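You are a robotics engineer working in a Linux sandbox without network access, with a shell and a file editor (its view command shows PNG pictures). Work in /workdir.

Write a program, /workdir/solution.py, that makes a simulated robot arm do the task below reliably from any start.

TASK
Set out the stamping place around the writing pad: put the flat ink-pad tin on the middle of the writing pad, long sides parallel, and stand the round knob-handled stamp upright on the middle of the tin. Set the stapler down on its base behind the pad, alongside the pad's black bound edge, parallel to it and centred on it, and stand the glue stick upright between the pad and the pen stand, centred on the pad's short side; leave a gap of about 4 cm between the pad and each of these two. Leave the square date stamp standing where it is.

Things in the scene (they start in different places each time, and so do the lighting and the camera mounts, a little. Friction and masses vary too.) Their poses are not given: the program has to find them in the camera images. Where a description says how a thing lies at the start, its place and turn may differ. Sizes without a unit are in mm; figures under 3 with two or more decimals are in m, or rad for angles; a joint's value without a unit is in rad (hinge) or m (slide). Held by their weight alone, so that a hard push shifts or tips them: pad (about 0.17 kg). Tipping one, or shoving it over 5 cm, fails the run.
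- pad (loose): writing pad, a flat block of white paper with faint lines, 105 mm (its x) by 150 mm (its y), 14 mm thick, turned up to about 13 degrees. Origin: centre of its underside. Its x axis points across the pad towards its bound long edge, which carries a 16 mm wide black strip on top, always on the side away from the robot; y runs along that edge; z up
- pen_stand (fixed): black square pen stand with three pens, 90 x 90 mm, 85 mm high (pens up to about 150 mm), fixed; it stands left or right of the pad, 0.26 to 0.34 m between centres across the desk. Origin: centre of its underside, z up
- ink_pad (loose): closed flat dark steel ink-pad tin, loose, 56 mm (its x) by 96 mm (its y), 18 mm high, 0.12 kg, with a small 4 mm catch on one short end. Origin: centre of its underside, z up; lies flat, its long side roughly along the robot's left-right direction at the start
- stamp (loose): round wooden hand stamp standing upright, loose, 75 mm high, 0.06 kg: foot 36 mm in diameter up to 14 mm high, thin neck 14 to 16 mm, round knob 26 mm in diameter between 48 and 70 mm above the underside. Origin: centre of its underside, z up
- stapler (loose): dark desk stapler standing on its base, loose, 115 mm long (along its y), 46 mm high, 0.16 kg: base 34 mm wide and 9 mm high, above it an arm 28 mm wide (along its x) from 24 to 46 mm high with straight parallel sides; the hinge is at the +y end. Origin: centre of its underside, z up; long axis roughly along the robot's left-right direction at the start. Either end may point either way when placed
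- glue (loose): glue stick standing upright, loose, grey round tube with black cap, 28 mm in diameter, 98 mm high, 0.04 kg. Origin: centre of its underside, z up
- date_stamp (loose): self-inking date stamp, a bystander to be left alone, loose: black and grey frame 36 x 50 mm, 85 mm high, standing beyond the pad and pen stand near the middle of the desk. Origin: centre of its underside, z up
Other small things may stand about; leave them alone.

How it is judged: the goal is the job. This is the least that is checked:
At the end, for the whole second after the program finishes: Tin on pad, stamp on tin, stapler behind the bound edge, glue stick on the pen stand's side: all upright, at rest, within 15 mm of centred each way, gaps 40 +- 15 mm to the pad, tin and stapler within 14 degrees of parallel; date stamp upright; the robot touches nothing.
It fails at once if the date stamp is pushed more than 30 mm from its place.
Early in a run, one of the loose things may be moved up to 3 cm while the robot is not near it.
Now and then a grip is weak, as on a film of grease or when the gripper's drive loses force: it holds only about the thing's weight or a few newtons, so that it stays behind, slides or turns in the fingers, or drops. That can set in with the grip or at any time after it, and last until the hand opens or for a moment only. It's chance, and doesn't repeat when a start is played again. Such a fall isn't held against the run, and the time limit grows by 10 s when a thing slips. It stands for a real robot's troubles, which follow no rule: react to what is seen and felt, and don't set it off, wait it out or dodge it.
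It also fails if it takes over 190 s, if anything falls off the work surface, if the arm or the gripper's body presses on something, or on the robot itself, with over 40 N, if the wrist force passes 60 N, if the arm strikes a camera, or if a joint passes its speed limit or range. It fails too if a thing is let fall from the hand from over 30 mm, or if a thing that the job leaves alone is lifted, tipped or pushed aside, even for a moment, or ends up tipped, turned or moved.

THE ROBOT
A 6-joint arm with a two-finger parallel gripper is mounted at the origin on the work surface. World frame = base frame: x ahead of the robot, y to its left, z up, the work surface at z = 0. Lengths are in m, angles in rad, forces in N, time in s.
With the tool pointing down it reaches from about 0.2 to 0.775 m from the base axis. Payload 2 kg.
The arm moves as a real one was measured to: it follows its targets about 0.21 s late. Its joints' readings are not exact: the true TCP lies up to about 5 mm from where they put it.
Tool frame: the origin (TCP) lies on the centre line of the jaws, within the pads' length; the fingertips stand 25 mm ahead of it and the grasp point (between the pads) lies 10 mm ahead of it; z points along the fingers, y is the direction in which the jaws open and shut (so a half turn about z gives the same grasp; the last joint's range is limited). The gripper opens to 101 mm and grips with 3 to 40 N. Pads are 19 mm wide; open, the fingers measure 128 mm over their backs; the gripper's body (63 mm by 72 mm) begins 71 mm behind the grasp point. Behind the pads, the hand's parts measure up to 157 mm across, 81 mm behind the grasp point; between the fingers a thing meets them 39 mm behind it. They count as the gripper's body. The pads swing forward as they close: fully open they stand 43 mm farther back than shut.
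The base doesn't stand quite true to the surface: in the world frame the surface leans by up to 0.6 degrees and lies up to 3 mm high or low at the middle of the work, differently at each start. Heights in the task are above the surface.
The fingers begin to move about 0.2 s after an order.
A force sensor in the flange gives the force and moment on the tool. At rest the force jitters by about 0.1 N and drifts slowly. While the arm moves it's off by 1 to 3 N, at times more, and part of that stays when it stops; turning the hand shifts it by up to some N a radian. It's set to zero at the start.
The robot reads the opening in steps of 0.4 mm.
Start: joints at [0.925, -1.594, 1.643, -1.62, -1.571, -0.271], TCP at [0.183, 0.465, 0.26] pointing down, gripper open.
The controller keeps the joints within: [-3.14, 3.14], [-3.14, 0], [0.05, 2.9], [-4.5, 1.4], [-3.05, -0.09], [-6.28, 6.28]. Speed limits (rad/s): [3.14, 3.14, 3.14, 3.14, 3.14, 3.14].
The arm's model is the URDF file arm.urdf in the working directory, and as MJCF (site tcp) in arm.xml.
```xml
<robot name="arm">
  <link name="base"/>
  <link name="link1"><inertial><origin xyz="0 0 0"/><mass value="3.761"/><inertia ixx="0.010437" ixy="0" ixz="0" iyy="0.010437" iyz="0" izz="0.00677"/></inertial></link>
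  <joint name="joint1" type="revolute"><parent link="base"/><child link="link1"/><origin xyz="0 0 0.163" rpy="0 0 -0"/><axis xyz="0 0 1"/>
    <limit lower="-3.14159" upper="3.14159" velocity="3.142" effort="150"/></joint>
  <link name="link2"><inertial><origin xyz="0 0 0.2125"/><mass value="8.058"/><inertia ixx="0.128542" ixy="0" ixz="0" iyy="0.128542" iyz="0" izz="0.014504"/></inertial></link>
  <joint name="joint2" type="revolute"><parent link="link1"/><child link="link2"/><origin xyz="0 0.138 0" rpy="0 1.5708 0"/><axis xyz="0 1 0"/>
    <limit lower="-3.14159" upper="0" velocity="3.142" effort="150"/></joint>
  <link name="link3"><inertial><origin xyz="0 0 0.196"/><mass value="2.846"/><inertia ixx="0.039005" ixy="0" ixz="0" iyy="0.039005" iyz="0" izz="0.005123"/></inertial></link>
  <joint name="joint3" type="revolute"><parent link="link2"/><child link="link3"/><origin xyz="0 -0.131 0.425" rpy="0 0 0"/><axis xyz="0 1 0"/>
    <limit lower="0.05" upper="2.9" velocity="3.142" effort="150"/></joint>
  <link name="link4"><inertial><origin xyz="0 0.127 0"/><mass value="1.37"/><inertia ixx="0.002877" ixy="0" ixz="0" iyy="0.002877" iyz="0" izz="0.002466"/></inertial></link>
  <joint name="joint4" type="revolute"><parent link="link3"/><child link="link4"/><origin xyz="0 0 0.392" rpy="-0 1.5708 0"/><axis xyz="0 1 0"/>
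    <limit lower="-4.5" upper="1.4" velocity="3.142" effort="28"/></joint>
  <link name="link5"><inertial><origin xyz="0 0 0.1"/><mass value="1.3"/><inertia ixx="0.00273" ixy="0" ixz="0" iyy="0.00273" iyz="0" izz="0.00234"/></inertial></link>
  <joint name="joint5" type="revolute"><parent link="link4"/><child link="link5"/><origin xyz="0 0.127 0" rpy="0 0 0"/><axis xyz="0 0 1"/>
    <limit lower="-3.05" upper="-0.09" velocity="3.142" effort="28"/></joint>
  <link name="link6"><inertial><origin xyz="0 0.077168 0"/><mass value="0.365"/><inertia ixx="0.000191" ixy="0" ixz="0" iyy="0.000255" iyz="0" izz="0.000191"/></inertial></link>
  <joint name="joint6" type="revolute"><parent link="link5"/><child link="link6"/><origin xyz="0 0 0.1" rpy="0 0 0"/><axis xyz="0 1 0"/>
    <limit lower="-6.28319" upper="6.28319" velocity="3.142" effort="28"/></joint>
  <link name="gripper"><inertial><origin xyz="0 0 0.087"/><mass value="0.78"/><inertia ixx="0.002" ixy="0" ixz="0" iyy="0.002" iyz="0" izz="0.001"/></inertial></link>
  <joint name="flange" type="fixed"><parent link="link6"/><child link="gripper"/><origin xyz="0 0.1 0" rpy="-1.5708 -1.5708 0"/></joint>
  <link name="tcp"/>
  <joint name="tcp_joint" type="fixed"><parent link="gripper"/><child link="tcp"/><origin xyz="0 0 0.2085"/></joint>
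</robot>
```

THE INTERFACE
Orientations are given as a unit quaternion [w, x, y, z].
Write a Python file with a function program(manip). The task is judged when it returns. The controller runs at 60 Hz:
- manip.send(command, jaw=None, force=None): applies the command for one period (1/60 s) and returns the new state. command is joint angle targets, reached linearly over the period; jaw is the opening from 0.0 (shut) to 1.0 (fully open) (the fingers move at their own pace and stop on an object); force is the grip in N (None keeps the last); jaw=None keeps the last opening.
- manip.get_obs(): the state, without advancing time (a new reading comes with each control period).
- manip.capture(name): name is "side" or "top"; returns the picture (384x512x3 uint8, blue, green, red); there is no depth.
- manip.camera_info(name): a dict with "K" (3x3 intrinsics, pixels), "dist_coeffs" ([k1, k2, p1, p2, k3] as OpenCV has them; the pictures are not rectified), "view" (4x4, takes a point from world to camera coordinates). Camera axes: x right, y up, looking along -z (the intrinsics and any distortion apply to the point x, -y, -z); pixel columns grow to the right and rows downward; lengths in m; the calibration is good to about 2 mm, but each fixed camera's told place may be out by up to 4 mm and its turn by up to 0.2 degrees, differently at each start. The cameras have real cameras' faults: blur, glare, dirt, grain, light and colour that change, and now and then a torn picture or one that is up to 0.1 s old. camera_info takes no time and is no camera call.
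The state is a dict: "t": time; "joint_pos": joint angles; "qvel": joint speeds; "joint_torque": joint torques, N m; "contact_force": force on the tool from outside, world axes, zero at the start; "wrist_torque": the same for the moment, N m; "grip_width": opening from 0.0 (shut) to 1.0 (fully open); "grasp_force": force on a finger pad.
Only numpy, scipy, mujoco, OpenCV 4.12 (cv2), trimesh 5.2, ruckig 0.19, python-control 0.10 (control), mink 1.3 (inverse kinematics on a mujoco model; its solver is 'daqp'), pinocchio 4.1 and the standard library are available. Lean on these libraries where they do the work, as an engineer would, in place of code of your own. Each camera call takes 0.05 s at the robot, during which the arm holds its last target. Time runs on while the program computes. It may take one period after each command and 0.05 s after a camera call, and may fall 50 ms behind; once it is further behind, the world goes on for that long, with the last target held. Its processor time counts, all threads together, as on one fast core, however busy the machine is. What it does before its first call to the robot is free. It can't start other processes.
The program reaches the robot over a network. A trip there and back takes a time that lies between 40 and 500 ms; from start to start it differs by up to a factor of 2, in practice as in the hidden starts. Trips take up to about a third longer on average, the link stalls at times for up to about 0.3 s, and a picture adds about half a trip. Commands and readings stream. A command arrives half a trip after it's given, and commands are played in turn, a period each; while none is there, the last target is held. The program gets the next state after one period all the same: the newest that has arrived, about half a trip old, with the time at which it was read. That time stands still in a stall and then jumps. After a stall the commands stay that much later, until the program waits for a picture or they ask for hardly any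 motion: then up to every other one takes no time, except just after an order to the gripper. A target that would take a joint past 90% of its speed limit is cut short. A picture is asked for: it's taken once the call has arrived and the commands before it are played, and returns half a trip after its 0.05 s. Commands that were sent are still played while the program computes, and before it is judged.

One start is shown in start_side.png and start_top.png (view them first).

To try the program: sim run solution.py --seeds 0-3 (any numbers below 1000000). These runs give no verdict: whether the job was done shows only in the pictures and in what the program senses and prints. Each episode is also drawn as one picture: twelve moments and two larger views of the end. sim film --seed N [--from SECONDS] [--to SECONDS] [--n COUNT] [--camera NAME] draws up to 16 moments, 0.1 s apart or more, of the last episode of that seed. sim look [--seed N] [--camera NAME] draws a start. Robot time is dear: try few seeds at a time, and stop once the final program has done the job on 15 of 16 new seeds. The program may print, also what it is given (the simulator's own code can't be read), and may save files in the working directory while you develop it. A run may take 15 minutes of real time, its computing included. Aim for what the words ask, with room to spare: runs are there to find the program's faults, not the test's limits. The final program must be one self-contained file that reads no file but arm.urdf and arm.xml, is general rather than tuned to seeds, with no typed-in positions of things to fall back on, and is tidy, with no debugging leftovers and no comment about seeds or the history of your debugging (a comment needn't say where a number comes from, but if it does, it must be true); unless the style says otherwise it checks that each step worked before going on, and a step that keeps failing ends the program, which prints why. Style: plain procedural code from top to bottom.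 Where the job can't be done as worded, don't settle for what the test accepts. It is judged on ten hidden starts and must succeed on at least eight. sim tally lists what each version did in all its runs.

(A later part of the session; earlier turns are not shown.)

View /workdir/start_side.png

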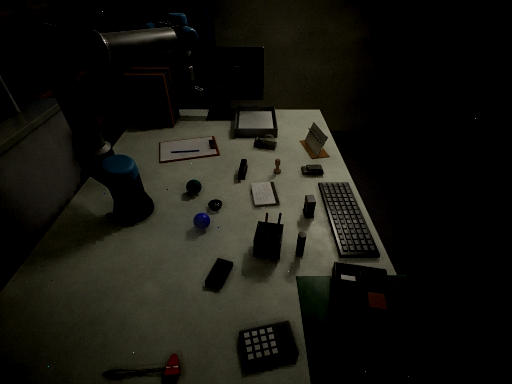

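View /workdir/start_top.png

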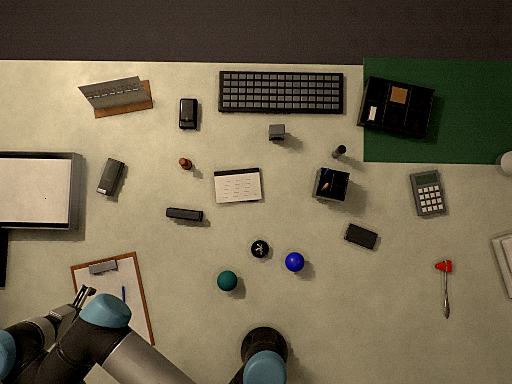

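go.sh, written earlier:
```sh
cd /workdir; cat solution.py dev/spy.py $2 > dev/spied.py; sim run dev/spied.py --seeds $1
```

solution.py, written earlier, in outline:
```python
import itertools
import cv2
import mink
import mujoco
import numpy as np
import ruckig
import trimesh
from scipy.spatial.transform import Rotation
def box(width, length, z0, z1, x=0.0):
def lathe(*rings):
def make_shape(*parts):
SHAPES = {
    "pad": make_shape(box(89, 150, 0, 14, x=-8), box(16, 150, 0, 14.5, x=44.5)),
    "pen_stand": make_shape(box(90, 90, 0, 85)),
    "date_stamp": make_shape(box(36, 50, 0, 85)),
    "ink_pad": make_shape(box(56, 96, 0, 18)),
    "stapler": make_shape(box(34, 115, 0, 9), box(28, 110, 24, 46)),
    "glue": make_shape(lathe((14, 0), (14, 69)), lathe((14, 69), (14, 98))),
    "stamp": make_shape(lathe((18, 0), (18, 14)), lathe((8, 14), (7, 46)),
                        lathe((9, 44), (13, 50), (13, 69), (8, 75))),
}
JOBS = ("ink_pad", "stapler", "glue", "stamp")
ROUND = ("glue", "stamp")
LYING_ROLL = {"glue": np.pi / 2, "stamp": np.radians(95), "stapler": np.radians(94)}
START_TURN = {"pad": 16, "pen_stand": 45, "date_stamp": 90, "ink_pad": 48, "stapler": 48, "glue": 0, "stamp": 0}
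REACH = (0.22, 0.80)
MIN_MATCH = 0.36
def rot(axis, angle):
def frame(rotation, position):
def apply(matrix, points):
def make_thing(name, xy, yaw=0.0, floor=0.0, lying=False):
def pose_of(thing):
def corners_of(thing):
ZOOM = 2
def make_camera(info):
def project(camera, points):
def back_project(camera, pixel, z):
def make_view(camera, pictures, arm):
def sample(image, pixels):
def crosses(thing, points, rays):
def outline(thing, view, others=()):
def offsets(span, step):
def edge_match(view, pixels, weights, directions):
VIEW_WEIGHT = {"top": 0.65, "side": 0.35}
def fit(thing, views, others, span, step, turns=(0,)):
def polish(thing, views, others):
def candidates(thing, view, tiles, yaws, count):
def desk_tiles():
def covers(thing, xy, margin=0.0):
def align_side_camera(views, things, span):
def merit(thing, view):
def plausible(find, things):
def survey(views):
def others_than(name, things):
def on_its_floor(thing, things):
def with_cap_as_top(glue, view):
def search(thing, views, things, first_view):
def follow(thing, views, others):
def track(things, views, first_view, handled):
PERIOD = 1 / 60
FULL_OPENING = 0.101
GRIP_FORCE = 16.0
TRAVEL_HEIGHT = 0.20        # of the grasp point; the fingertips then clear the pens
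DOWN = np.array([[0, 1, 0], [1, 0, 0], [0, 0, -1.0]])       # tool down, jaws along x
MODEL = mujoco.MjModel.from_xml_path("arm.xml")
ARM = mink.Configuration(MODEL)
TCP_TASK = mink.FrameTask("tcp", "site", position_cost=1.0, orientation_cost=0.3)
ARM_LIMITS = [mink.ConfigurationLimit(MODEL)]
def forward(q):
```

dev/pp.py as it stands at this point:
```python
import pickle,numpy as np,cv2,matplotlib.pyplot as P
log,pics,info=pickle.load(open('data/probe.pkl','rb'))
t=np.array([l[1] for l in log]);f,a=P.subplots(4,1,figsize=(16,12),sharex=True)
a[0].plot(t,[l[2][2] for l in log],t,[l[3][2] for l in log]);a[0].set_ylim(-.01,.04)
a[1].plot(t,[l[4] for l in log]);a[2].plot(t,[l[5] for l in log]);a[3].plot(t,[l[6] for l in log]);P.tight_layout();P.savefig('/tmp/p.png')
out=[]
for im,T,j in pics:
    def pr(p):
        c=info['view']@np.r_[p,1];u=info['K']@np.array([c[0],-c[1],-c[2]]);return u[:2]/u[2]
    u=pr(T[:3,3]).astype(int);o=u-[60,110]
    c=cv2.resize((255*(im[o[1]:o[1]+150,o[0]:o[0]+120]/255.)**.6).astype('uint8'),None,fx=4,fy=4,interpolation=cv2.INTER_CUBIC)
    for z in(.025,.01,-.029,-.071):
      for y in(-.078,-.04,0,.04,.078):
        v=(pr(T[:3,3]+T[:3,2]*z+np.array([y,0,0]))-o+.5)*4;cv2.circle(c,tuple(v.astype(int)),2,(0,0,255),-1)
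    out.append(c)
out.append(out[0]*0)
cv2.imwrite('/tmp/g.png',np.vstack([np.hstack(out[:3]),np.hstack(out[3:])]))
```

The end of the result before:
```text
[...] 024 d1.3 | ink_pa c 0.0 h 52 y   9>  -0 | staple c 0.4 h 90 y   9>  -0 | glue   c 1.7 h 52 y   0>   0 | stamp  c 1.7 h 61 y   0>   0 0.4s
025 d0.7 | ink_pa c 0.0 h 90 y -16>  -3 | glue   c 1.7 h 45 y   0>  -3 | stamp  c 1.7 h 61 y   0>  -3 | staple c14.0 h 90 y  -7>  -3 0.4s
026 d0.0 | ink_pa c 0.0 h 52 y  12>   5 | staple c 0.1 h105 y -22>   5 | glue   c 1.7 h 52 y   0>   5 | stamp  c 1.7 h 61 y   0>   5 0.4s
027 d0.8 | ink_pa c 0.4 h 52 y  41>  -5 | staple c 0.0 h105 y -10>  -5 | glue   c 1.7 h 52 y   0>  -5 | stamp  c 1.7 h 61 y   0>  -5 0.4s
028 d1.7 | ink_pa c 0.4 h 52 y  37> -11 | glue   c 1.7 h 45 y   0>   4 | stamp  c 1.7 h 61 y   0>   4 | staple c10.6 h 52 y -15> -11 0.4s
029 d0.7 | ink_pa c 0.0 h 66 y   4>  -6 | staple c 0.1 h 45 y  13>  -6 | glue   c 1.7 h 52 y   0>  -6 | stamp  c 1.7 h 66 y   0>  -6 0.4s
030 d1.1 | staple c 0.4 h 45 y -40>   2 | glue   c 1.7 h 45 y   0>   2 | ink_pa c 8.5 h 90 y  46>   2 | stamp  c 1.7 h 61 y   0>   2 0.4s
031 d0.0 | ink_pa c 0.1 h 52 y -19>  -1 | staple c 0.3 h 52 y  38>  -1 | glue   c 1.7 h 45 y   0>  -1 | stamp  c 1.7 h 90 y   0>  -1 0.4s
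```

```bash
cd /workdir; time bash dev/go.sh 0-1
```

```text
seed 0: ran (124.21 s, 7.91 s of it while the program computed)
  peaks (forces smoothed over 0.04 s; joint_speed as a share of its limit): {'wrist_N': 18.42, 'joint_speed': 0.44}
  printed:
    id 44429
       0.2 pad [566. 140.] 0.59 | ink_p [-233.  159.] 11 m0.62 | stapl [ -65. -493.] 14 m0.82 | glue [ 149. -215.] 0 m0.74 | stamp [251.  36.] 0 m0.77
      29.0 pad [576. 154.] 0.53 | ink_p [ -5. -14.] 0 m0.57 | stapl [ -65. -506.] 14 m0.83 | glue [ 148. -228.] 0 m0.74 | stamp [ 13. 194.] 0 m0.75
             ink_pad c0.0 h52 6.3/24 [w55.5 f18] 6.1/17 offset [ 1.7 -0.3] desk 5.7
      49.7 pad [576. 154.] 0.54 | ink_p [ -5. -14.] 0 m0.58 | stapl [-3.  3.] -1 m0.74 | glue [ 148. -228.] 0 m0.73 | stamp [ 13. 195.] 0 m0.75
             stapler c0.0 h83 [w27.8 f17] 0.9/21 offset [ 1.7 -0.3] desk 5.7
    the glue slipped out of the hand
      60.1 pad [576. 154.] 0.53 | ink_p [ -5. -14.] 0 m0.57 | stapl [-3.  3.] -1 m0.73 | glue [ 150. -224.] 0 m0.73 | stamp [ 13. 195.] 0 m0.75
      82.3 pad [576. 154.] 0.60 | ink_p [-1. -1.] 1 m0.59 | stapl [-3.  3.] -1 m0.74 | glue [ 150. -224.] 0 m0.74 | stamp [  9. 182.] 0 m0.75
             ink_pad c0.0 h45 10.0/16 [w55.5 f18] 2.3/14 offset [ 1.4 -0.2] desk 5.7
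     100.4 pad [576. 154.] 0.59 | ink_p [-1. -1.] 1 m0.60 | stapl [-3.  3.] -1 m0.74 | glue [ 150. -224.] 0 m0.74 | stamp [-0.  2.] 0 m0.52
             stamp c1.2 h61 [w25.8 f14] 5.7/15 offset [1.8 1.3] desk 5.7
     120.5 pad [576. 154.] 0.58 | ink_p [-1. -1.] 1 m0.62 | stapl [-3.  3.] -1 m0.74 | glue [ 1. -1.] 0 m0.62 | stamp [-0.  2.] 0 m0.53
             glue c0.8 h45 [w27.4 f16] 3.9/16 offset [2.  1.4] desk 5.7
    all four things are in place
seed 1: ran (107.96 s, 6.32 s of it while the program computed)
  peaks (forces smoothed over 0.04 s; joint_speed as a share of its limit): {'wrist_N': 20.95, 'joint_speed': 0.44}
  printed:
    id 28527
       0.2 pad [479. -80.] 0.73 | ink_p [ -82. -317.] -9 m0.83 | stapl [  -8. -188.] 29 m0.64 | glue [184. 138.] 0 m0.76 | stamp [ 35. 798.] 0 m0.72
      30.6 pad [479. -81.] 0.69 | ink_p [ -2. -18.] 0 m0.80 | stapl [  -7. -188.] 29 m0.66 | glue [184. 139.] 0 m0.76 | stamp [-45. 499.] 0 m0.70
             ink_pad c0.0 h90 9.9/24 [w55.5 f27] 5.4/17 offset [0. 0.] desk 2.1
      47.0 pad [479. -81.] 0.65 | ink_p [ -2. -18.] 0 m0.80 | stapl [-3. -0.] -1 m0.70 | glue [184. 139.] 0 m0.76 | stamp [-45. 498.] 0 m0.70
             stapler c0.7 h45 [w27.8 f17] 4.2/15 offset [-2.2  0.2] desk 2.1
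      64.9 pad [479. -81.] 0.65 | ink_p [ -2. -18.] 0 m0.80 | stapl [-3. -0.] -1 m0.71 | glue [1. 5.] 0 m0.82 | stamp [-45. 499.] 0 m0.70
             glue c1.2 h45 [w27.8 f17] 4.5/16 offset [-3.3  3.9] desk 2.1
      84.6 pad [479. -80.] 0.68 | ink_p [-0. -1.] -1 m0.80 | stapl [-3.  0.] -1 m0.70 | glue [1. 4.] 0 m0.82 | stamp [-47. 480.] 0 m0.70
             ink_pad c0.0 h45 9.2/16 [w55.5 f17] 2.4/13 offset [-3.3  3.9] desk 2.1
     104.6 pad [479. -80.] 0.67 | ink_p [ 0. -2.] -1 m0.80 | stapl [-3. -0.] -1 m0.70 | glue [1. 4.] 0 m0.81 | stamp [3. 3.] 0 m0.59
             stamp c0.8 h61 [w25.4 f15] 7.8/20 offset [-1.9  3.7] desk 2.1
    all four things are in place
seed 0 drawn, picture: /workdir/pics/film_36_0.png
seed 1 drawn, picture: /workdir/pics/film_36_1.png
2 run

real	1m34.570s
user	0m0.027s
sys	0m0.007s
```

View /workdir/pics/film_36_0.png

```bash
cd /workdir; cat > dev/pl.py <<'E'
import sys,pickle;sys.path.insert(0,'.')
from solution import *
import matplotlib.pyplot as P
L=pickle.load(open(f'data/run_{sys.argv[1]}.pkl','rb'));a=np.array(L['log']);a=a[(a[:,0]>float(sys.argv[2]))&(a[:,0]<float(sys.argv[3]))]
f,x=P.subplots(5,1,figsize=(16,12),sharex=True);t=a[:,0]
p=np.array([forward(q)[:3,3] for q in a[:,6:12]])
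x[0].plot(t,p[:,2]);x[0].set_ylim(0,.25);x[1].plot(t,a[:,1:4]);x[2].plot(t,a[:,4]*101);x[2].plot(t,a[:,5]);x[3].plot(t,p[:,:2]);x[4].plot(t,a[:,18:21])
for k in x:k.grid()
P.tight_layout();P.savefig('/tmp/p.png')
E
python dev/pl.py 44429 0 62
```

View /tmp/p.png

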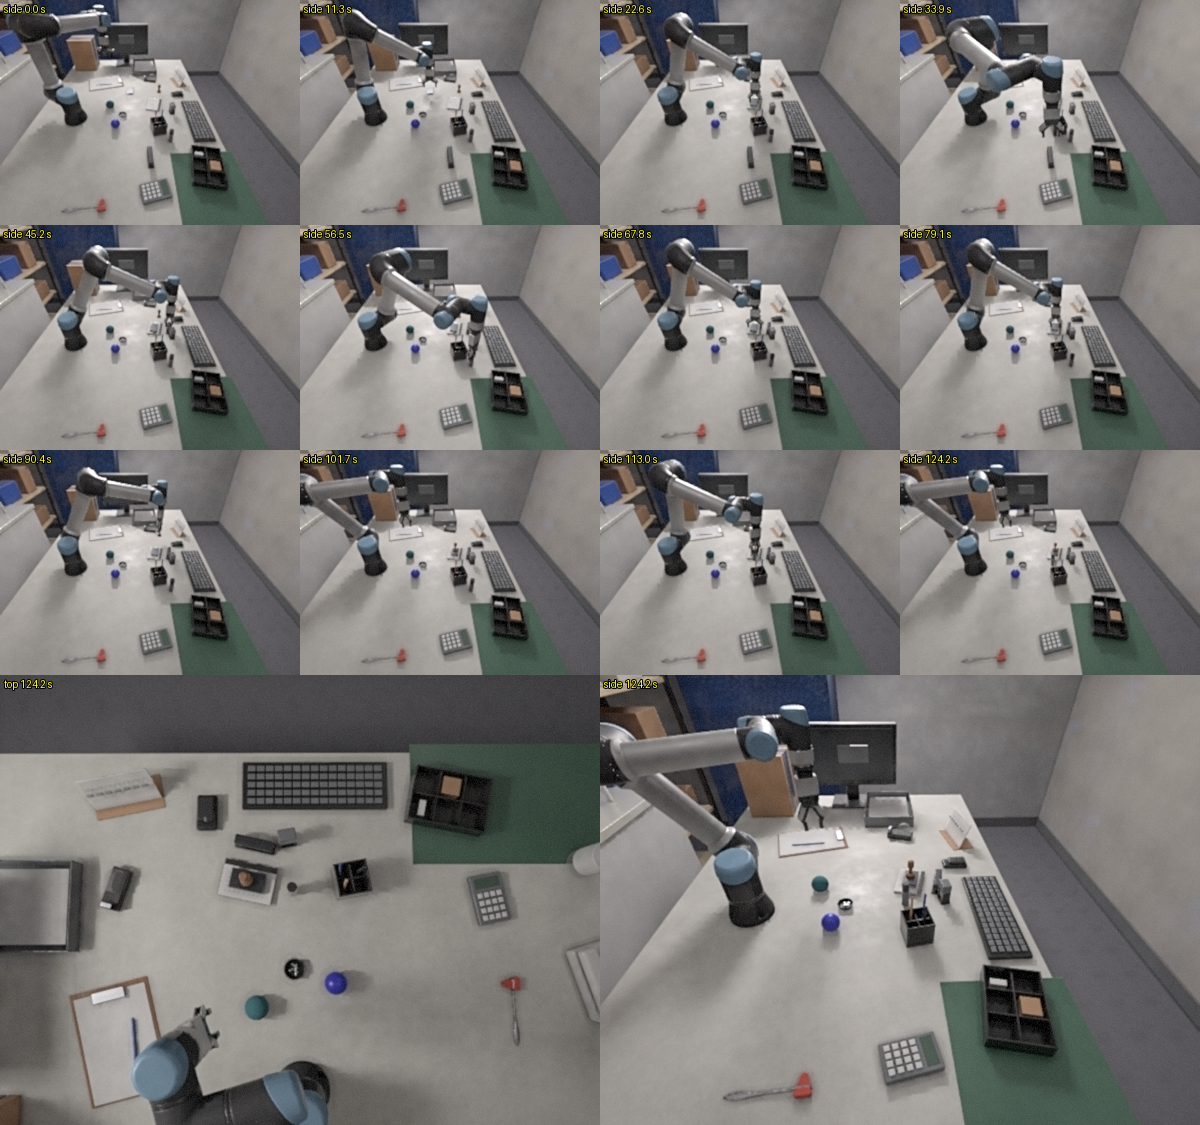

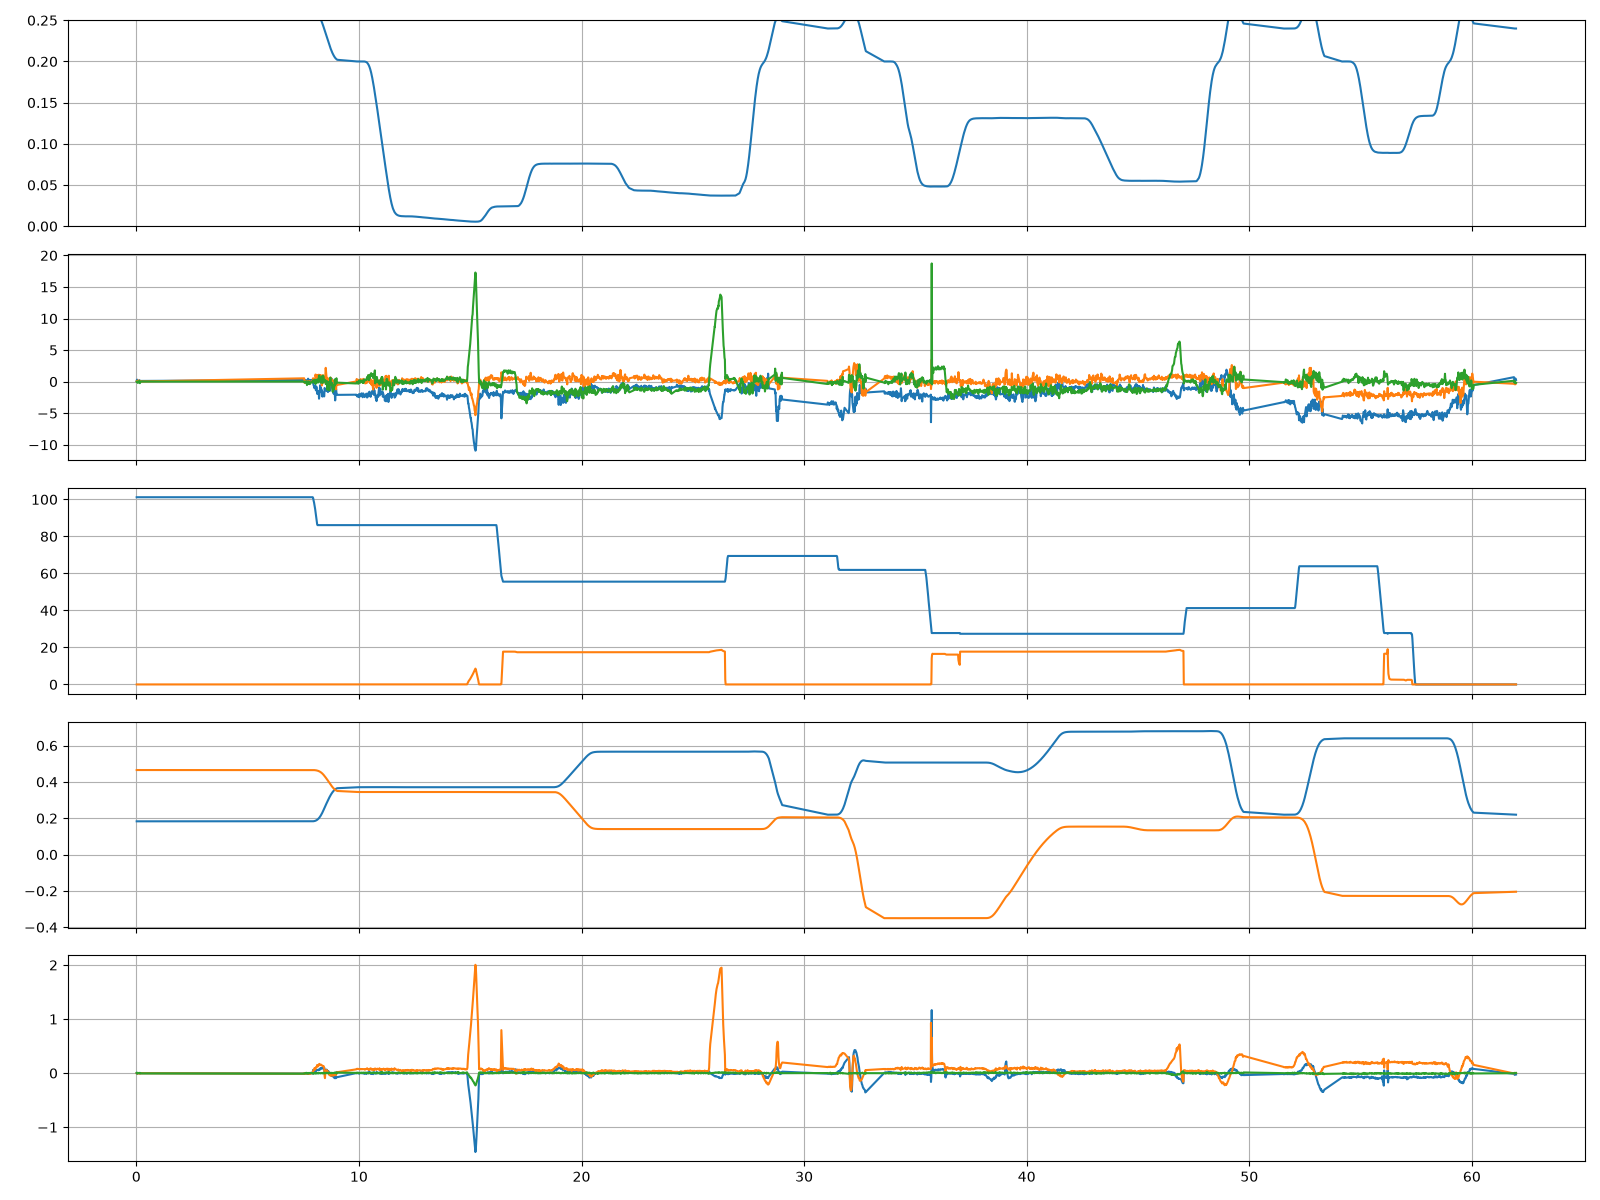

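```bash
cd /workdir; cat > dev/lk.py <<'E'
import sys,pickle;sys.path.insert(0,'.')
from solution import *
L=pickle.load(open(f'data/run_{sys.argv[1]}.pkl','rb'));rows=[]
def views_at(L,k,th):
    V={}
    for i,c in enumerate(('top','side')):
        t,p,q=L['looks'][2*k+i];V[c]=make_view(make_camera(L['info'][c]),[cv2.imdecode(x,1) for x in p],arm_capsules(q))
    return V,t
V0,_=views_at(L,0,None);align_side_camera(V0,list(L['things'][0][1].values()),7)
for k in map(int,sys.argv[2:]):
    th=[t for n,t in L['things'] if n<=2*k+2][-1];V,t=views_at(L,k,th);V['side']['camera']['shift']=V0['side']['camera']['shift'];out=[]
    print(k,t,[(n[:5],*[round(float(x),2) for x in (th[n]['match'],(f:=fit(th[n],V,others_than(n,th),.003,.001))['match'],f['sight'])]) for n in('pad',*JOBS)])
    for n,v in V.items():
        im=np.exp(v['level']);im=(255*np.clip((im-im.min())/(np.percentile(im,97)-im.min()),0,1)**.6).astype('uint8')
        im[...,1]=np.where(v['free'],im[...,1],im[...,1]*.7)
        for x in th.values():
            for u in project(v['camera'],outline(x,v,others_than(x['name'],th))[0]): im[int(u[1]+.5),int(u[0]+.5)]=(0,0,255)
        out.append(im[200:640,170:860] if n=='top' else im[220:660,330:700])
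    rows.append(np.hstack(out))
cv2.imwrite('/tmp/l.png',cv2.resize(np.vstack(rows),None,fx=1.4,fy=1.4,interpolation=cv2.INTER_NEAREST))
E
python dev/lk.py 44429 1; cp /tmp/l.png /tmp/l0.png; python dev/lk.py 28527 0 1; sim film --seed 1 --from 3 --to 18 --n 16 --camera top
```

View /tmp/l.png

View /tmp/l0.png

```text
picture: /workdir/pics/part_0_1.png
  File "/workdir/dev/lk.py", line 12
    print(k,t,[(n[:5],*[round(float(x),2) for x in (th[n]['match'],(f:=fit(th[n],V,others_than(n,th),.003,.001))['match'],f['sight'])]) for n in('pad',*JOBS)])
                                                                    ^^^^^^^^^^^^^^^^^^^^^^^^^^^^^^^^^^^^^^^^^^^
SyntaxError: assignment expression cannot be used in a comprehension iterable expression
cp: cannot stat '/tmp/l.png': No such file or directory
  File "/workdir/dev/lk.py", line 12
    print(k,t,[(n[:5],*[round(float(x),2) for x in (th[n]['match'],(f:=fit(th[n],V,others_than(n,th),.003,.001))['match'],f['sight'])]) for n in('pad',*JOBS)])
                                                                    ^^^^^^^^^^^^^^^^^^^^^^^^^^^^^^^^^^^^^^^^^^^
SyntaxError: assignment expression cannot be used in a comprehension iterable expression
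```

```text
The path /tmp/l.png does not exist. Please provide a valid path.
```

```text
The path /tmp/l0.png does not exist. Please provide a valid path.
```

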